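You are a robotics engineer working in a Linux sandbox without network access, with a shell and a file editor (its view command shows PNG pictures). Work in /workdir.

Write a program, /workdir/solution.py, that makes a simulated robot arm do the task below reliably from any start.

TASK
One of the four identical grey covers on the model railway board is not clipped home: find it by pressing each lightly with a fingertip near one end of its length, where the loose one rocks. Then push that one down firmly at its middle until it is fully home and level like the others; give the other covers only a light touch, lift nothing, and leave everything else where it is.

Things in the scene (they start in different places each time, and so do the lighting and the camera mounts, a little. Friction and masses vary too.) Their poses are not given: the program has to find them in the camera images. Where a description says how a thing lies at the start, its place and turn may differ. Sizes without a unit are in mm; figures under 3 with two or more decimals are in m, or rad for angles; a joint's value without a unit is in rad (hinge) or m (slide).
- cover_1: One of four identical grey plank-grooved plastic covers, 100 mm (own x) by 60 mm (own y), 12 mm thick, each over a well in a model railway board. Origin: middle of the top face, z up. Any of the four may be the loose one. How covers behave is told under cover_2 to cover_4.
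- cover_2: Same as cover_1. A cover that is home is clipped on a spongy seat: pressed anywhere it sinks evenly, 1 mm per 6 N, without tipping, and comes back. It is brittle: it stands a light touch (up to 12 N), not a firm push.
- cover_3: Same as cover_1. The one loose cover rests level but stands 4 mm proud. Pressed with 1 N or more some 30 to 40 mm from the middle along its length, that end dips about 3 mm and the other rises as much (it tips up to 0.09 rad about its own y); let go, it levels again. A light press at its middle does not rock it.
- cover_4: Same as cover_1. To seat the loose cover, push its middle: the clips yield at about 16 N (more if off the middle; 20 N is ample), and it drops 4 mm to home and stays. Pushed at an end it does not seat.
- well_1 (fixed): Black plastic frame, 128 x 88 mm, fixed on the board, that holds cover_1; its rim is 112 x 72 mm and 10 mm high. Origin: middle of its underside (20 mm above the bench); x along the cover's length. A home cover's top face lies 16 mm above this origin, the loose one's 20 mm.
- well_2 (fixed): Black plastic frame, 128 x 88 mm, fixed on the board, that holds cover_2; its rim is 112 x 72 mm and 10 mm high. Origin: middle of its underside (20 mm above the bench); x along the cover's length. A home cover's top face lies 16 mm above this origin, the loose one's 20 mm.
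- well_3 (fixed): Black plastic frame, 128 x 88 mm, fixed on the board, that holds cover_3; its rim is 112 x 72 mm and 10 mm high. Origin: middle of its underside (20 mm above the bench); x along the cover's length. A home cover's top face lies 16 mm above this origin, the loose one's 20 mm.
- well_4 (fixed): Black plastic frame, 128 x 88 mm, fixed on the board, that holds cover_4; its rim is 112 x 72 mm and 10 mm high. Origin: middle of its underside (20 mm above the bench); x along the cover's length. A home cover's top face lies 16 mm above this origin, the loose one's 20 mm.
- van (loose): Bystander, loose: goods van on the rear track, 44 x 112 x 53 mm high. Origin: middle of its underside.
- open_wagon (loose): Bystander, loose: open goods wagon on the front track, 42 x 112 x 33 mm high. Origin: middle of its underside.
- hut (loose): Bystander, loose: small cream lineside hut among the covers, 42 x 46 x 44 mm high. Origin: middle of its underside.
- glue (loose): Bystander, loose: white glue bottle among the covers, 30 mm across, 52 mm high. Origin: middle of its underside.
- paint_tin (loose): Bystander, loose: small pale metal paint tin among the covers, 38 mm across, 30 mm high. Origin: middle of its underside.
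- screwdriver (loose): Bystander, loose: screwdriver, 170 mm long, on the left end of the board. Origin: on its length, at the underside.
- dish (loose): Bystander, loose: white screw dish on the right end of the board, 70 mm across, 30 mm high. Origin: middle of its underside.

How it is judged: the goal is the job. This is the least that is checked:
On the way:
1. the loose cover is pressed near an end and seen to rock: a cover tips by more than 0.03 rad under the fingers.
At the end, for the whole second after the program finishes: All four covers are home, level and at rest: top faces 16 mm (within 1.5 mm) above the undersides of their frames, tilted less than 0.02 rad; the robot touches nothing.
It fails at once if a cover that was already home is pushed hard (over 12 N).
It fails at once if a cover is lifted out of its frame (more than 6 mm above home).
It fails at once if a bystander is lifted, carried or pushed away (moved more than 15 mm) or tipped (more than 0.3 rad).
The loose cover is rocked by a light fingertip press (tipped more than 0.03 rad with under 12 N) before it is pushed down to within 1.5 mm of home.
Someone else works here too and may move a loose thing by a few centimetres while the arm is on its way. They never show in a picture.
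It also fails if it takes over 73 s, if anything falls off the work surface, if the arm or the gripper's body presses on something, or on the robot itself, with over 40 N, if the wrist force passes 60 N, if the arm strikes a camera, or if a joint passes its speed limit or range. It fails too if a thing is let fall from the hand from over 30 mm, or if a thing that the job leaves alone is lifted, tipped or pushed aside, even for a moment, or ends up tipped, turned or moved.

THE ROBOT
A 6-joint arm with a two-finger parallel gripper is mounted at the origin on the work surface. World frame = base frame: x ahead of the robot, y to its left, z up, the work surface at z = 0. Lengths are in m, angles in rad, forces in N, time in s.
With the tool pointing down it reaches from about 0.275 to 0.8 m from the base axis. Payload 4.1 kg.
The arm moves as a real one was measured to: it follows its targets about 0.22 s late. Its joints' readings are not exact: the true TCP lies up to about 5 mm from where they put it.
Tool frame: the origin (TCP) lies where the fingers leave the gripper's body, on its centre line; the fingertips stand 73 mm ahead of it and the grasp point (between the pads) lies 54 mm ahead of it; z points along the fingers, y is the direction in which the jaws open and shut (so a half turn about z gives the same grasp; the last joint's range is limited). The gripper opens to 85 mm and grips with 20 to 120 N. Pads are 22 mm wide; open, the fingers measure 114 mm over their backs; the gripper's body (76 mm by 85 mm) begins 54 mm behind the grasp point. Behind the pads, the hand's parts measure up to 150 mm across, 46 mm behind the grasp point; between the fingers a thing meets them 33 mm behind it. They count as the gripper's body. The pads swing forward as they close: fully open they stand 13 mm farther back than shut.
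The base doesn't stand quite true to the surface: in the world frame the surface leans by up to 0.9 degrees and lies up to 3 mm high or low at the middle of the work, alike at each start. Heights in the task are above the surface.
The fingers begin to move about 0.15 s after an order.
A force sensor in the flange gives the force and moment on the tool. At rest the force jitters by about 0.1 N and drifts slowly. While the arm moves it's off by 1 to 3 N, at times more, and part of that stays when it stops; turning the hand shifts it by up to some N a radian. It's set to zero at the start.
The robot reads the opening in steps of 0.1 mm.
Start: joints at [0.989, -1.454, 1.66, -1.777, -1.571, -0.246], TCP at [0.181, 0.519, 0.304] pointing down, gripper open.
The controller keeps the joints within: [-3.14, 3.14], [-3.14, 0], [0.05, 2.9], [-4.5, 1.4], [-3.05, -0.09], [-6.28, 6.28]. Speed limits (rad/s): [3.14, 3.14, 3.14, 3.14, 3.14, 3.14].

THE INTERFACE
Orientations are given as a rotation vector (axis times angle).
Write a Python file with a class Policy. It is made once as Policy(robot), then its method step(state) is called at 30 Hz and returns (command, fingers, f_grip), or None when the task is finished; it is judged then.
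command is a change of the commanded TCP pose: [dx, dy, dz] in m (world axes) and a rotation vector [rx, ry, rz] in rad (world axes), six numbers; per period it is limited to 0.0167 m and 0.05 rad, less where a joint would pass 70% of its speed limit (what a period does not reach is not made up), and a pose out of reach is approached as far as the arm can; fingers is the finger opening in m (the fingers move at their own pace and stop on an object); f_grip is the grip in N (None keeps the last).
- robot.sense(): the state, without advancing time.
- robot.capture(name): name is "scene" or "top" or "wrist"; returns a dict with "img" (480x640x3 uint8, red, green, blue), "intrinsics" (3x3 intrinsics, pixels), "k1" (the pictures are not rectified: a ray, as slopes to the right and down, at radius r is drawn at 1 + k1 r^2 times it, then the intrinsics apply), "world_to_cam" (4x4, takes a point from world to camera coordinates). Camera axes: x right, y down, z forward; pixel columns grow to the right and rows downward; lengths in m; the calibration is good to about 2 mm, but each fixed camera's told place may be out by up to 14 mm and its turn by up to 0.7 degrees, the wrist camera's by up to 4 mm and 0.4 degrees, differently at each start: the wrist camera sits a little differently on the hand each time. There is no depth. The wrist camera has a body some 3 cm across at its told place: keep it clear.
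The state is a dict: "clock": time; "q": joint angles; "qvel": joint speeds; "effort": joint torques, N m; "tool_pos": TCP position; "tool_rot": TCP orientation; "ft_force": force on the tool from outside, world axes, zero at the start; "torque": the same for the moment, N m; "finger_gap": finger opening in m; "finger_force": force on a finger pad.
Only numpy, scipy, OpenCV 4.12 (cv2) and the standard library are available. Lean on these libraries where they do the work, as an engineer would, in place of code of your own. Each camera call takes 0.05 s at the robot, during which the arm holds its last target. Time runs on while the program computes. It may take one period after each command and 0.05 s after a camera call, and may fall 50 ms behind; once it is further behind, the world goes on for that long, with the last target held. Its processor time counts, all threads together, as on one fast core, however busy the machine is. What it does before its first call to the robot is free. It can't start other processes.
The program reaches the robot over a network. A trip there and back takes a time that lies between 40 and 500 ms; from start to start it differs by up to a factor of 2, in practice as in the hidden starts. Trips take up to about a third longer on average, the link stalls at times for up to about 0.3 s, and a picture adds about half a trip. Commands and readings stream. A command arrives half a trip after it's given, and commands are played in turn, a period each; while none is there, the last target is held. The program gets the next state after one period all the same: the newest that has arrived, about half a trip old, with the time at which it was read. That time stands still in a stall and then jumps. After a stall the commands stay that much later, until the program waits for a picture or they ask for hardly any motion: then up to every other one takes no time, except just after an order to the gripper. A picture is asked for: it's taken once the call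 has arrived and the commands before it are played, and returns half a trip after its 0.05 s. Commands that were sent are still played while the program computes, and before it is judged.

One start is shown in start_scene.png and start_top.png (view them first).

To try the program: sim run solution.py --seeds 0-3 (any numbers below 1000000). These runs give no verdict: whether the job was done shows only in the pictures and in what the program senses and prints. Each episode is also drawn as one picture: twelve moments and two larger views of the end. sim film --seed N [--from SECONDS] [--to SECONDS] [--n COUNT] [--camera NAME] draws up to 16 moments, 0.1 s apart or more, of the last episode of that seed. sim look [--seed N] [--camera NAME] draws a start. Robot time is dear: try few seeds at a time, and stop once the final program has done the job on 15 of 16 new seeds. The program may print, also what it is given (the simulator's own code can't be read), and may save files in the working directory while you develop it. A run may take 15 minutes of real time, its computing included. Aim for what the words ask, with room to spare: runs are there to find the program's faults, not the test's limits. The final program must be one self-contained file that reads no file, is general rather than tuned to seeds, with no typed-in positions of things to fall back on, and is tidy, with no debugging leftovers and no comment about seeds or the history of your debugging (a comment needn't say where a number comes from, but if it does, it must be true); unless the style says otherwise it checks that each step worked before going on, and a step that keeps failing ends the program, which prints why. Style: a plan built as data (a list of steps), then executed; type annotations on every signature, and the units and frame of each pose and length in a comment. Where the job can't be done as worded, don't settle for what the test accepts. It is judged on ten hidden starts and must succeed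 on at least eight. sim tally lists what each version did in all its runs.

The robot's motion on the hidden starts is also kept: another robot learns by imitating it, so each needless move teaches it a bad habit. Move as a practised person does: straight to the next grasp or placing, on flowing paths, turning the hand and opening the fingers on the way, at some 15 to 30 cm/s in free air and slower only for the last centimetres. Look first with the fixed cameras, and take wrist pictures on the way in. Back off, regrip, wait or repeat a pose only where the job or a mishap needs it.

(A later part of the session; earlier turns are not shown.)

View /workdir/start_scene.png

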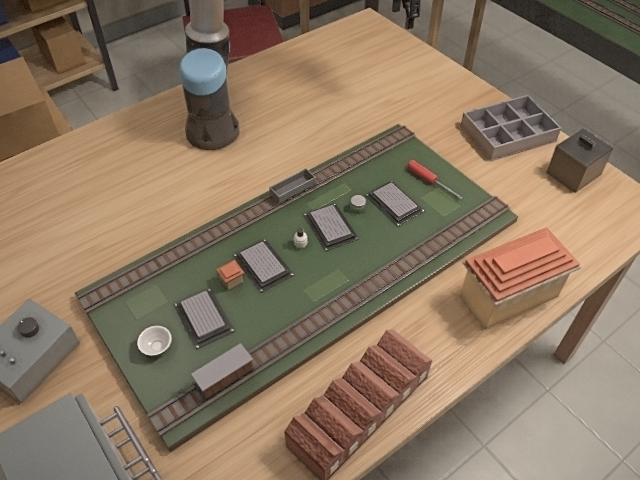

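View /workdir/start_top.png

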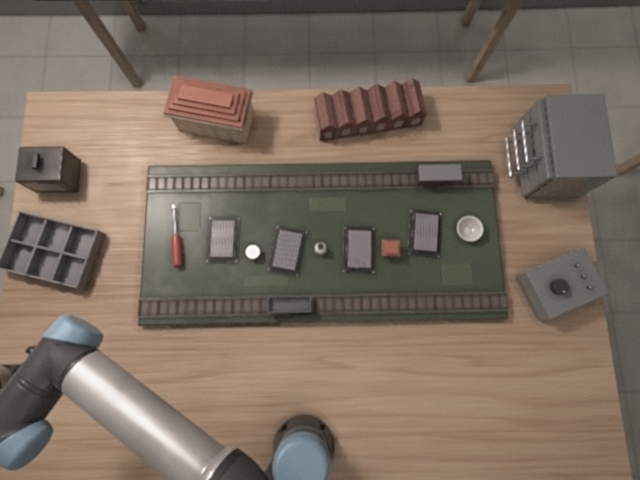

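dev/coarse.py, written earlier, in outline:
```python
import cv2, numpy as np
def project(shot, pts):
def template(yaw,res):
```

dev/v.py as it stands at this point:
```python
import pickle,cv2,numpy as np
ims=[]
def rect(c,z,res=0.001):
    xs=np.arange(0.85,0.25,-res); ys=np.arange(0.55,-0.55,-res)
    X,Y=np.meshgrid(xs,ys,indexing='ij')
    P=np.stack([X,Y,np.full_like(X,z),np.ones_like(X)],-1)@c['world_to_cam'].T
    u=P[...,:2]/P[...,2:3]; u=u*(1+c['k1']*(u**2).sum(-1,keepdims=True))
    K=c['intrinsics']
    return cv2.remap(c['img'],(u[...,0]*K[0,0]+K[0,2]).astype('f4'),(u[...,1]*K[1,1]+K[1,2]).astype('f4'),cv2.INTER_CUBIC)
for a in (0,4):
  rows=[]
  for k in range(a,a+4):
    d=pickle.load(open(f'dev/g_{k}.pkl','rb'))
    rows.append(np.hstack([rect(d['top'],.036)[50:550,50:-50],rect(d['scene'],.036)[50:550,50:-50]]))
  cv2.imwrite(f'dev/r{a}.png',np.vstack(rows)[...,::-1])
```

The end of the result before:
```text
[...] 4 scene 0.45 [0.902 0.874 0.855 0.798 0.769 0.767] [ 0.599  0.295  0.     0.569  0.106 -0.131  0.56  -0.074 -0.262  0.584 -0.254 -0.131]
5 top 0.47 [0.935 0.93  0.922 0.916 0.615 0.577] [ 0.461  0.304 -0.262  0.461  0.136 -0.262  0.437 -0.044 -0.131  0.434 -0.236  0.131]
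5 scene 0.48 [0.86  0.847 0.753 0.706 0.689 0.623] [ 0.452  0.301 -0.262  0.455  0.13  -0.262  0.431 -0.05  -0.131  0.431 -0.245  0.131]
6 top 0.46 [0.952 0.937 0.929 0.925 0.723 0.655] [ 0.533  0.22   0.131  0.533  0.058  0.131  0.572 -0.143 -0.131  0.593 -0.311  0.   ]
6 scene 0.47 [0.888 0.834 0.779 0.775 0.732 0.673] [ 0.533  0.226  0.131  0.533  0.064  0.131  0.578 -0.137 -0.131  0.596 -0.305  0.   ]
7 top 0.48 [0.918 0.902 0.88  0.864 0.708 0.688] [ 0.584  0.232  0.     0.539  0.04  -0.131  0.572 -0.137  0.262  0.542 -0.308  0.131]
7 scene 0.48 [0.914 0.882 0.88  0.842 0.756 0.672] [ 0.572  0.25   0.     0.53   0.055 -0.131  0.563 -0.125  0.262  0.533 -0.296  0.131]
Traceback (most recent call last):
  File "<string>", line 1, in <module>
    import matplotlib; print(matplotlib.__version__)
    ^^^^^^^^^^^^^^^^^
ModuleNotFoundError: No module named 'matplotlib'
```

```bash
cd /workdir; sim run dev/hover.py --seeds 0-2; cat > dev/plot.py <<'E'
import numpy as np, cv2
def plot(series,W=1500,H=260):
    """series: list of panels; each (title,[(x,y),...])"""
    out=[]
    cols=[(200,0,0),(0,0,220),(0,150,0),(0,150,200),(150,0,150),(90,90,90)]
    for title,ls in series:
        im=np.full((H,W,3),255,'u1')
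        x0=min(l[0].min() for l in ls);x1=max(l[0].max() for l in ls);y0=min(l[1].min() for l in ls);y1=max(l[1].max() for l in ls)+1e-9
        fx=lambda x:(60+(x-x0)/(x1-x0)*(W-70)); fy=lambda y:(H-20-(y-y0)/(y1-y0)*(H-35))
        def ticks(a,b,n):
            s=10**np.floor(np.log10((b-a)/n)); s*=[k for k in(1,2,5,10) if (b-a)/(s*k)<=n][0]; return np.arange(np.ceil(a/s)*s,b,s)
        for t in ticks(x0,x1,W//60): cv2.line(im,(int(fx(t)),0),(int(fx(t)),H-20),(225,)*3); cv2.putText(im,'%g'%round(t,4),(int(fx(t))-10,H-5),0,.4,(0,0,0))
        for t in ticks(y0,y1,10): cv2.line(im,(60,int(fy(t))),(W,int(fy(t))),(225,)*3); cv2.putText(im,'%g'%round(t,4),(2,int(fy(t))+4),0,.4,(0,0,0))
        for (x,y),c in zip(ls,cols): cv2.polylines(im,[np.c_[fx(x),fy(y)].astype('i4')],False,c,1,cv2.LINE_AA)
        cv2.putText(im,title,(70,12),0,.5,(0,0,0)); out.append(im)
    return np.vstack(out)
E
cat > dev/v2.py <<'E'
import pickle,cv2,numpy as np
from plot import plot
rows=[]
for k in range(3):
    o,sh,L=pickle.load(open(f'dev/h_{k}.pkl','rb'))
    rows.append(np.hstack([sh[i][2]['img'] for i in (0,3,6)]))
cv2.imwrite('dev/a.png',np.vstack(rows)[...,::-1])
t=L[:,0]
cv2.imwrite('dev/b.png',plot([('z',[(t,L[:,3]*1e3),(t,L[:,6]*1e3)]),('err',[(t,np.clip((L[:,4+i]-L[:,1+i])*1e3,-3,3)) for i in range(3)]),('F',[(t,L[:,7+i]) for i in range(3)]),('gap',[(t,L[:,13])])]))
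E
python3 dev/v2.py
```

View /workdir/dev/a.png

View /workdir/dev/b.png

```text
seed 0: ran (15.2 s, 0.21 s of it while the program computed)
  peaks (forces smoothed over 0.04 s; joint_speed as a share of its limit): {'wrist_N': 0.78, 'joint_speed': 0.32}
seed 1: ran (15.17 s, 0.24 s of it while the program computed)
  peaks (forces smoothed over 0.04 s; joint_speed as a share of its limit): {'wrist_N': 0.73, 'joint_speed': 0.24}
seed 2: ran (15.39 s, 0.18 s of it while the program computed)
  peaks (forces smoothed over 0.04 s; joint_speed as a share of its limit): {'wrist_N': 0.69, 'joint_speed': 0.26}
seed 0 drawn, picture: /workdir/pics/film_11_0.png
seed 1 drawn, picture: /workdir/pics/film_11_1.png
seed 2 drawn, picture: /workdir/pics/film_11_2.png
3 run
```

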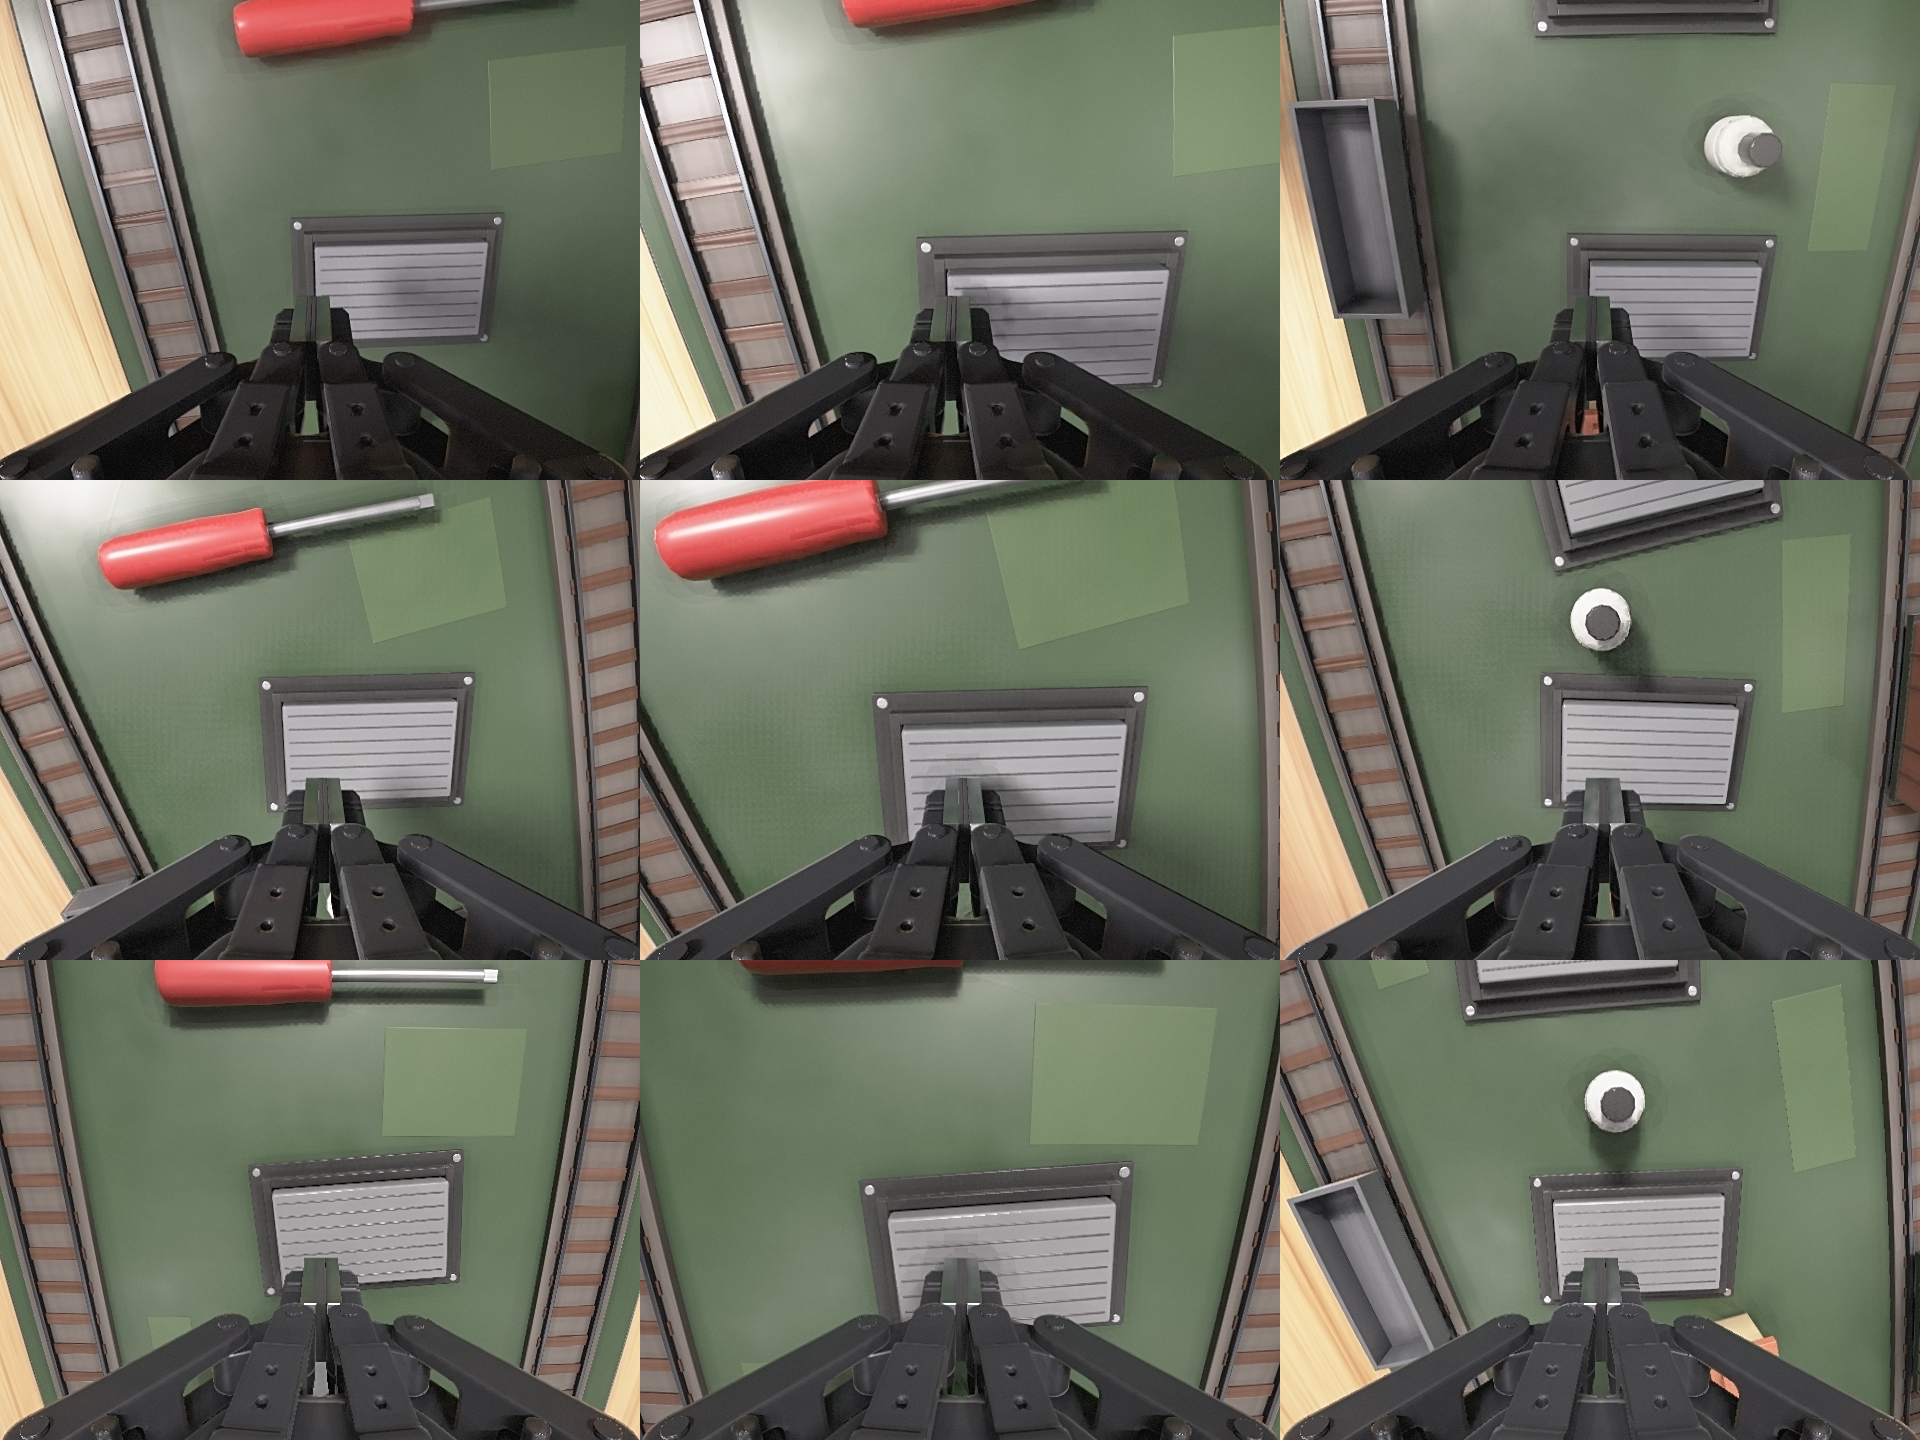

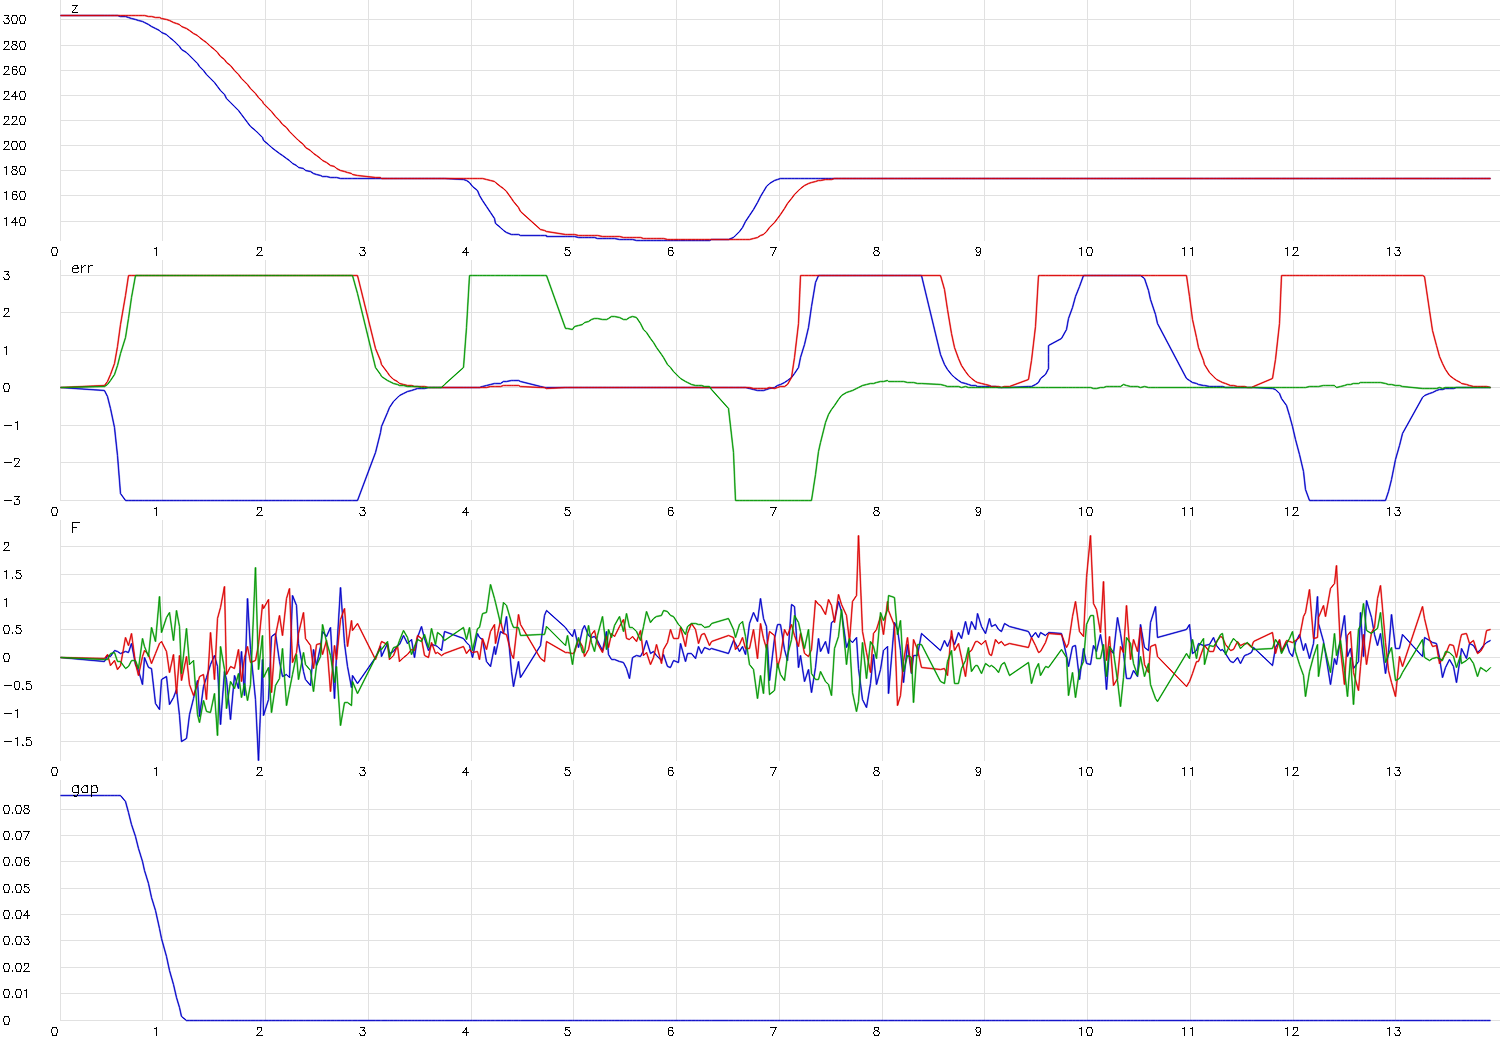

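```bash
cd /workdir; cat > dev/v3.py <<'E'
import pickle,cv2,numpy as np
from coarse import project
from scipy.spatial.transform import Rotation as R
np.set_printoptions(precision=4,suppress=True)
rows=[]
for k in range(3):
    o,sh,L=pickle.load(open(f'dev/h_{k}.pkl','rb'))
    r=[]
    for i in (1,3):
        _,st,c=sh[i]
        Rm=R.from_rotvec(st['tool_rot']).as_matrix()
        C=np.linalg.inv(c['world_to_cam'])
        print(Rm.T@(C[:3,3]-st['tool_pos']), (Rm.T@C[:3,:3]).ravel())
        P=np.array([[.011,-.0065,.073],[.011,.0065,.073]])@Rm.T+st['tool_pos']
        im=cv2.resize(c['img'][190:400,230:560],None,fx=3,fy=3,interpolation=cv2.INTER_CUBIC)
        im=(255*(im/255)**.7).astype('u1')
        for p in project(c,P): cv2.circle(im,tuple(((p+.5-[230,190])*3).astype(int)),2,(255,0,0),-1)
        r.append(im)
    rows.append(np.hstack(r))
cv2.imwrite('dev/a.png',np.vstack(rows)[...,::-1])
E
python3 dev/v3.py
```

View /workdir/dev/a.png

```text
[ 0.0721  0.0004 -0.0696] [-0.0015 -0.9593 -0.2826  1.     -0.0013 -0.0008  0.0004 -0.2826  0.9593]
[ 0.0721  0.0004 -0.0696] [-0.0015 -0.9593 -0.2826  1.     -0.0013 -0.0008  0.0004 -0.2826  0.9593]
[ 0.0721  0.0004 -0.0696] [-0.0015 -0.9592 -0.2826  1.     -0.0013 -0.0008  0.0004 -0.2826  0.9593]
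[ 0.0721  0.0004 -0.0696] [-0.0015 -0.9592 -0.2826  1.     -0.0013 -0.0008  0.0004 -0.2826  0.9593]
[ 0.0721  0.0004 -0.0696] [-0.0015 -0.9593 -0.2826  1.     -0.0013 -0.0008  0.0004 -0.2826  0.9593]
[ 0.0721  0.0004 -0.0696] [-0.0015 -0.9592 -0.2826  1.     -0.0013 -0.0008  0.0004 -0.2826  0.9592]
```

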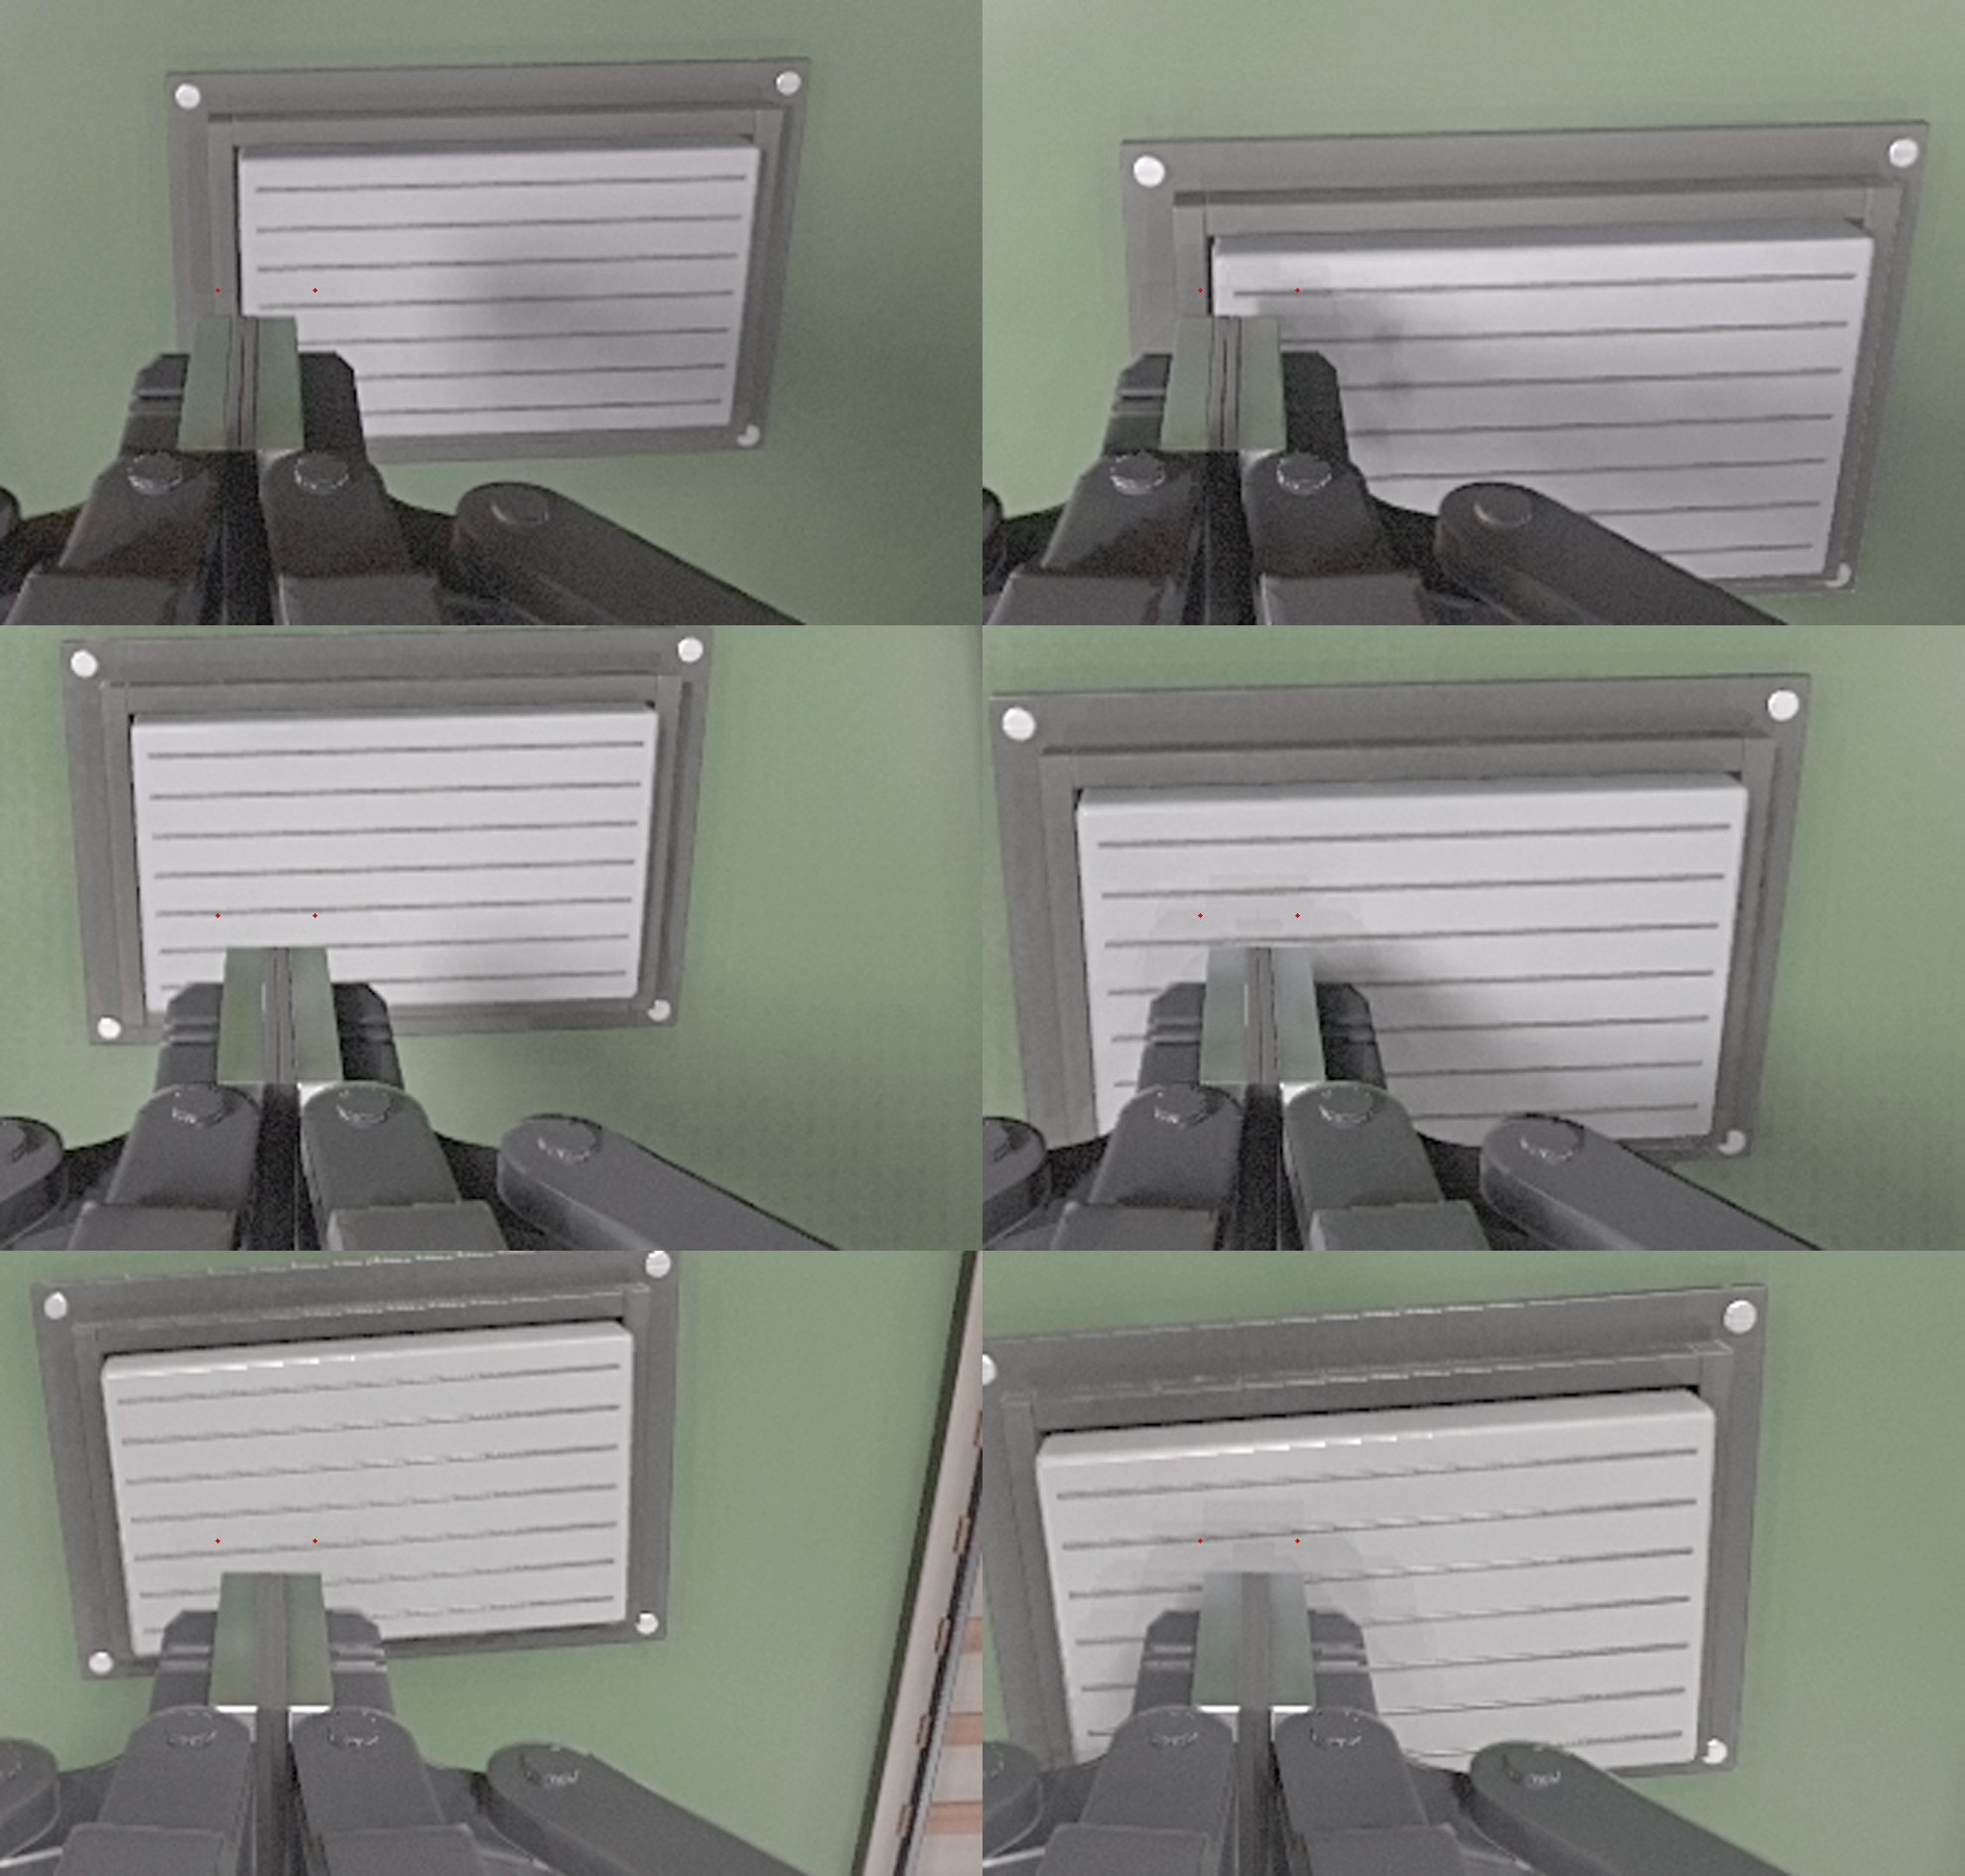

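```bash
cd /workdir; cat > solution.py <<'E'
"""Find the loose cover on the model railway board by touch, and push it home.

The top camera finds the four covers. The shut fingers press each lightly near one end; wrist
pictures on the way in and under the press show whether it tips. The one that rocked is then
pushed home at its middle and checked.

Units are m, rad, N and s. Positions are in the world frame unless a comment says otherwise.
The cover frame has its origin in the middle of the top face, x along the length and z up.
"""
from __future__ import annotations

from dataclasses import dataclass
from typing import Any, Callable, Generator, Iterator, NamedTuple

import cv2
import numpy as np
from scipy.ndimage import gaussian_filter1d
from scipy.optimize import least_squares
from scipy.spatial.transform import Rotation

cv2.setNumThreads(1)

Shot = dict[str, Any]  # a picture with its calibration, as robot.capture gives it
Motion = Iterator[None]  # yields once a control period

PERIOD = 1 / 30  # s

# Covers
COVER_COUNT = 4
HALF_LENGTH, HALF_WIDTH = 0.050, 0.030  # m, cover frame x and y
FRAME_BAND = 0.012  # m, width of black frame compared all round a cover
GROOVES = np.arange(-3, 4) * 0.008  # m, cover frame y of the plank grooves
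HOME_HEIGHT = 0.036  # m, top face of a home cover above the bench
SEAT_STIFFNESS = 6000.0  # N/m, of a home cover

# Hand
TIP_LENGTH = 0.073  # m, from the TCP to the shut fingertips, tool frame z
GRIP = 40.0  # N
HAND_OUTLINE = np.array([(288, 286), (352, 286), (370, 305), (374, 338), (420, 340), (640, 440),
                         (640, 480), (0, 480), (0, 440), (220, 340), (266, 338), (270, 305)],
                        np.int32)  # px, the shut hand in the wrist picture, with a margin
FINGER_ROWS = slice(305, 365)  # px, rows of the wrist picture that show the fingers
FINGER_DEPTH = 0.120  # m, of that part of the fingers, wrist camera frame z

# Vision
MIN_MATCH = 0.75  # correlation of a cover in a fixed camera's picture


class Pose(NamedTuple):
    """A cover's top face: middle (m, world), yaw about world z and tilt about its own y (rad)."""
    x: float
    y: float
    z: float
    yaw: float
    tilt: float = 0.0

    def axes(self) -> np.ndarray:
        """Rotation matrix from the cover frame to the world."""
        return Rotation.from_euler("ZY", [self.yaw, self.tilt]).as_matrix()

    def to_world(self, points: np.ndarray) -> np.ndarray:
        """Points of the top face (m, cover frame x and y) as world points (m)."""
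        return points @ self.axes()[:, :2].T + self[:3]


# ---------------------------------------------------------------- vision

def project(shot: Shot, points: np.ndarray) -> np.ndarray:
    """Pixel columns and rows of world points (m)."""
    to_cam, intrinsics = shot["world_to_cam"], shot["intrinsics"]
    seen = points @ to_cam[:3, :3].T + to_cam[:3, 3]
    slopes = seen[..., :2] / seen[..., 2:]
    slopes *= 1 + shot["k1"] * (slopes[..., :1] ** 2 + slopes[..., 1:] ** 2)
    return (slopes * intrinsics.diagonal()[:2] + intrinsics[:2, 2]).astype(np.float32)


def brightness(shot: Shot, hide_hand: bool = False) -> np.ndarray:
    """The picture in grey levels; NaN where the hand is, if that is to be hidden."""
    grey = cv2.cvtColor(shot["img"], cv2.COLOR_RGB2GRAY).astype(np.float32)
    return cv2.fillPoly(grey, [HAND_OUTLINE], np.nan) if hide_hand else grey


def sample(shot: Shot, grey: np.ndarray, points: np.ndarray) -> np.ndarray:
    """Grey levels at a 2-D array of world points (m); NaN outside the picture."""
    return cv2.remap(grey, project(shot, points), None, cv2.INTER_LINEAR, borderValue=np.nan)


def match_covers(shot: Shot, grey: np.ndarray, centre: np.ndarray, reach: float, cell: float,
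                 yaws: np.ndarray, count: int) -> list[tuple[float, Pose]]:
    """The best matches of a pale cover in a black frame, as (correlation, pose), best first.

    Searches the level plane within `reach` (m) of `centre` (m, world) on a grid of pitch `cell`
    (m), at each of `yaws` (rad, about world z).
    """
    def grid(half_x: float, half_y: float) -> np.ndarray:
        """Grid points (m, cover frame) out to the given half sizes (m)."""
        nx, ny = round(half_x / cell), round(half_y / cell)
        return np.moveaxis(np.mgrid[-nx:nx + 1, -ny:ny + 1], 0, -1) * cell

    patch = grid(HALF_LENGTH + FRAME_BAND, HALF_WIDTH + FRAME_BAND)
    outside = (np.abs(patch) - (HALF_LENGTH, HALF_WIDTH)).max(axis=-1)
    template = np.clip(0.5 - outside / cell, 0, 1).astype(np.float32)
    area = grid(reach, reach)
    found = []
    for yaw in yaws:
        points = Pose(*centre, yaw).to_world(area)
        view = np.log(sample(shot, grey, points) + 10)
        view[np.isnan(view)] = np.nanmean(view)
        scores = cv2.matchTemplate(view, template, cv2.TM_CCOEFF_NORMED)
        for _ in range(count):
            _, score, _, (col, row) = cv2.minMaxLoc(scores)
            found.append((score, Pose(*points[row + len(patch) // 2, col + patch.shape[1] // 2], yaw)))
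            cv2.circle(scores, (col, row), round(2 * HALF_WIDTH / cell), -1.0, cv2.FILLED)
    best: list[tuple[float, Pose]] = []
    for score, pose in sorted(found, reverse=True):
        if all(np.hypot(pose.x - other.x, pose.y - other.y) > 2 * HALF_WIDTH for _, other in best):
            best.append((score, pose))
    return best[:count]


def find_covers(shot: Shot) -> list[Pose]:
    """Rough poses of the covers in a fixed camera's picture."""
    camera = np.linalg.inv(shot["world_to_cam"])
    centre = camera[:3, 3] + camera[:3, 2] * (HOME_HEIGHT - camera[2, 3]) / camera[2, 2]  # m, world
    yaws = np.radians(np.arange(-90, 90, 7.5))
    matches = match_covers(shot, brightness(shot), centre, 0.52, 0.004, yaws, COVER_COUNT)
    return [pose for score, pose in matches if score > MIN_MATCH]


def cover_marks() -> tuple[np.ndarray, np.ndarray, np.ndarray]:
    """Points on a cover's edges and grooves (m, cover frame), their normals, and which are grooves.

    The long edge at +y is left out: the wrist camera sees the cover's pale side wall beside it.
    """
    along, across = np.linspace(-0.043, 0.043, 20), np.linspace(-0.027, 0.027, 28)
    marks = [(side * HALF_LENGTH, y, side, 0, 0) for side in (-1, 1) for y in across]
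    marks += [(x, -HALF_WIDTH, 0, -1, 0) for x in along]
    marks += [(x, y, 0, 1, 1) for y in GROOVES for x in along]
    table = np.array(marks)
    return table[:, :2], table[:, 2:4], table[:, 4] > 0


def fit_cover(shot: Shot, guess: Pose) -> Pose | None:
    """A cover's pose from its edges and grooves in a wrist picture; None if they don't fit."""
    grey = brightness(shot, hide_hand=True)
    yaws = guess.yaw + np.radians(np.arange(-6, 7, 2))
    _, pose = match_covers(shot, grey, np.array(guess[:3]), 0.104, 0.002, yaws, 1)[0]
    eye = np.linalg.inv(shot["world_to_cam"])[:3, 3]  # m, world
    marks, normals, is_groove = cover_marks()
    pitch = 0.0002  # m, between samples across a mark

    def misfit(values: np.ndarray, rays: np.ndarray, used: np.ndarray) -> np.ndarray:
        """How far (m, on the top face) each ray passes from its mark, for a trial pose."""
        axes = Pose(*values).axes()
        origin, heading = (eye - values[:3]) @ axes, rays @ axes
        hits = origin[:2] - heading[:, :2] * origin[2] / heading[:, 2:]
        return ((hits - marks[used]) * normals[used]).sum(axis=1)

    for span in (0.005, 0.003, 0.0016):  # m, searched on either side of each mark
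        offsets = np.arange(-span, span + pitch / 2, pitch)
        points = pose.to_world(marks[:, None] + offsets[:, None] * normals[:, None])
        profiles = sample(shot, grey, points)
        used = np.isfinite(profiles).all(axis=1)
        if used.sum() < 50:
            return None
        profiles, points = profiles[used] - profiles[used].mean(axis=1, keepdims=True), points[used]
        response = np.where(is_groove[used, None], gaussian_filter1d(profiles, 2, order=2),
                            -gaussian_filter1d(profiles, 2, order=1))
        if span > 0.004:
            response[is_groove[used]] *= np.abs(offsets) < 0.004
        weights = np.maximum(response - 0.7 * response.max(axis=1, keepdims=True), 0) + 1e-9
        rays = (points * weights[..., None]).sum(axis=1) / weights.sum(axis=1, keepdims=True) - eye
        fit = least_squares(misfit, pose, args=(rays, used), loss="soft_l1", f_scale=0.0002,
                            x_scale=(1, 1, 1, 20, 60), max_nfev=12)
        pose = Pose(*fit.x)
    fits = np.abs(fit.fun) < 0.0005
    ends_seen = all((fits & (normals[used, 0] == side)).sum() >= 3 for side in (-1, 1))
    fit_cover.info = (used.sum(), fits.mean(), np.median(np.abs(fit.fun)) * 1e3, [(fits & (normals[used, 0] == side)).sum() for side in (-1, 1)], pose, points[:, len(offsets) // 2], rays + eye)
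    return pose if fits.mean() > 0.7 and ends_seen else None


def finger_offset(shot: Shot) -> float:
    """How far (m, wrist camera frame x) the shut fingers appear from the camera's told centre line.

    The fingers' middle is the column about which their picture is mirror-symmetric.
    """
    intrinsics = shot["intrinsics"]
    middle, half, slack = round(intrinsics[0, 2]), 50, 44  # px
    edges = np.tanh(cv2.Sobel(np.log(brightness(shot)[FINGER_ROWS] + 10), -1, 1, 0))
    mirrored = -edges[:, middle + half:middle - half - 1:-1]
    strip = edges[:, middle - half - slack:middle + half + slack + 1]
    shift = cv2.matchTemplate(strip, mirrored, cv2.TM_CCORR).argmax() - slack
    return float((middle + shift / 2 - intrinsics[0, 2]) / intrinsics[0, 0] * FINGER_DEPTH)
E
cat > dev/t1.py <<'E'
import sys; sys.path.insert(0,'/workdir')
import pickle,time,numpy as np,cv2
from solution import *
np.set_printoptions(precision=4,suppress=True,linewidth=200)
for k in range(8):
    d=pickle.load(open(f'dev/g_{k}.pkl','rb'))
    t=time.process_time();o=find_covers(d['top']);t=time.process_time()-t
    print(k,round(t,2),len(o),len(find_covers(d['scene'])),np.array(sorted(o,key=lambda p:-p.y))[:,[0,1,3]].ravel())
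for k in range(3):
    o,sh,L=pickle.load(open(f'dev/h_{k}.pkl','rb'))
    for j,st,c in sh:
        t=time.process_time();p=fit_cover(c,Pose(o[j,0],o[j,1],.036,o[j,2]));t=time.process_time()-t
        print(k,j,p is not None,np.array(fit_cover.info[4]),np.array(fit_cover.info[:3]),np.array(fit_cover.info[3]),round(t,3),round(finger_offset(c)*1e3,1))
E
OMP_NUM_THREADS=1 python3 dev/t1.py
```

```text
0 0.22 4 3 [ 0.5987  0.2271 -0.2618  0.5991  0.0367  0.1309  0.5772 -0.1233 -0.1309  0.5921 -0.3046  0.    ]
1 0.2 4 1 [ 0.4319  0.2512 -0.1309  0.4425  0.0816  0.      0.4585 -0.1184  0.      0.4425 -0.2864  0.    ]
2 0.2 4 3 [ 0.5529  0.3131  0.      0.5199  0.1305 -0.1309  0.544  -0.0542 -0.1309  0.5249 -0.2349  0.    ]
3 0.22 4 4 [ 0.5667  0.3105  0.2618  0.5761  0.1249 -0.1309  0.5951 -0.0672 -0.1309  0.5572 -0.2395  0.    ]
4 0.21 4 4 [ 0.6238  0.277   0.1309  0.5885  0.094  -0.1309  0.5794 -0.0848 -0.2618  0.5976 -0.2663 -0.1309]
5 0.22 4 2 [ 0.4595  0.305  -0.2618  0.4595  0.1352 -0.2618  0.4359 -0.043  -0.1309  0.4358 -0.2381  0.1309]
6 0.22 4 2 [ 0.533   0.2191  0.1309  0.5301  0.0573  0.1309  0.5707 -0.1434  0.      0.5907 -0.3114  0.    ]
7 0.22 4 4 [ 0.5855  0.233   0.      0.5403  0.0395 -0.1309  0.5723 -0.1393  0.2618  0.5444 -0.3071  0.1309]
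0 0 True [ 0.4405  0.2297  0.0356 -0.1147  0.0261] [160.       0.9812   0.0582] [11 28] 0.031 -2.7
0 0 True [ 0.4405  0.2296  0.0355 -0.1145  0.0256] [164.       0.9756   0.0634] [12 28] 0.027 -2.7
0 0 True [ 0.4403  0.2296  0.0357 -0.1144  0.0232] [118.       1.       0.0633] [ 4 28] 0.027 -2.7
0 0 False [ 0.4404  0.2296  0.0357 -0.112   0.0187] [97.      1.      0.0544] [ 1 28] 0.025 -2.7
0 1 True [0.4523 0.0585 0.0342 0.0218 0.0282] [133.       0.9774   0.067 ] [ 6 28] 0.025 1.4
0 1 True [0.4523 0.0584 0.034  0.0228 0.027 ] [160.       0.95     0.0596] [11 28] 0.026 1.4
0 2 True [ 0.4654 -0.1398  0.036  -0.0191  0.0196] [114.       1.       0.0431] [ 5 28] 0.025 -2.7
0 2 True [ 0.4653 -0.1397  0.0363 -0.0181  0.0212] [147.       0.9728   0.0518] [10 28] 0.025 -2.7
0 3 True [ 0.451  -0.3099  0.0313 -0.0414  0.026 ] [129.       1.       0.0498] [ 7 28] 0.027 -2.5
0 3 True [ 0.4509 -0.31    0.0312 -0.0384  0.0194] [156.       0.9936   0.0556] [12 28] 0.026 -2.5
1 0 True [ 0.5893  0.2239  0.0332 -0.2428  0.0261] [166.       0.988    0.0522] [17 28] 0.027 1.1
1 0 True [ 0.5893  0.2239  0.0332 -0.2433  0.0271] [166.       0.988    0.0539] [20 28] 0.026 1.2
1 0 True [ 0.5893  0.2238  0.0332 -0.2425  0.0225] [136.       1.       0.0625] [15 28] 0.027 1.2
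1 0 True [ 0.5894  0.2237  0.0332 -0.2415  0.0187] [117.       1.       0.0488] [13 28] 0.027 1.2
1 1 True [0.5898 0.0318 0.0316 0.1199 0.0282] [162.       0.9506   0.0532] [19 28] 0.025 1.2
1 1 True [0.5897 0.0319 0.0315 0.1207 0.0236] [182.       0.9505   0.0314] [24 28] 0.026 1.2
1 2 True [ 0.5703 -0.1267  0.0346 -0.1589  0.0319] [164.       0.9451   0.0627] [18 28] 0.026 1.2
1 2 True [ 0.5703 -0.1266  0.0346 -0.159   0.0321] [179.       0.9497   0.0676] [22 28] 0.026 1.2
1 3 True [ 0.5865 -0.307   0.0286 -0.0343  0.0271] [169.       0.9408   0.0541] [18 28] 0.026 1.2
1 3 True [ 0.5865 -0.3069  0.0289 -0.0347  0.03  ] [186.       0.9462   0.0501] [23 28] 0.028 1.2
2 0 True [0.6081 0.2674 0.0351 0.0654 0.0295] [160.       0.8875   0.1668] [17 28] 0.026 0.3
2 0 True [0.608  0.2675 0.0352 0.0646 0.0301] [163.       0.9387   0.1041] [20 28] 0.026 0.4
2 0 True [0.6077 0.2673 0.0349 0.0659 0.0218] [130.       0.9923   0.1016] [20 28] 0.026 0.3
2 0 True [0.6078 0.2672 0.0355 0.0641 0.0262] [110.      1.      0.089] [18 28] 0.026 0.4
2 1 True [ 0.5749  0.0867  0.0301 -0.1736  0.0266] [147.       0.9524   0.0893] [19 28] 0.027 0.3
2 1 True [ 0.575   0.0871  0.0304 -0.1738  0.0292] [174.       0.9598   0.0913] [24 28] 0.027 0.3
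2 2 True [ 0.565  -0.0933  0.0298 -0.223   0.032 ] [146.       0.9589   0.0643] [15 28] 0.025 0.3
2 2 True [ 0.565  -0.0929  0.0299 -0.2216  0.0322] [163.       0.9632   0.0717] [20 28] 0.029 0.3
2 3 True [ 0.5848 -0.2714  0.0278 -0.1566  0.0347] [160.       0.9563   0.0737] [18 28] 0.029 0.3
2 3 True [ 0.5848 -0.2712  0.0278 -0.1551  0.0304] [177.       0.9548   0.0554] [24 28] 0.028 0.3
```

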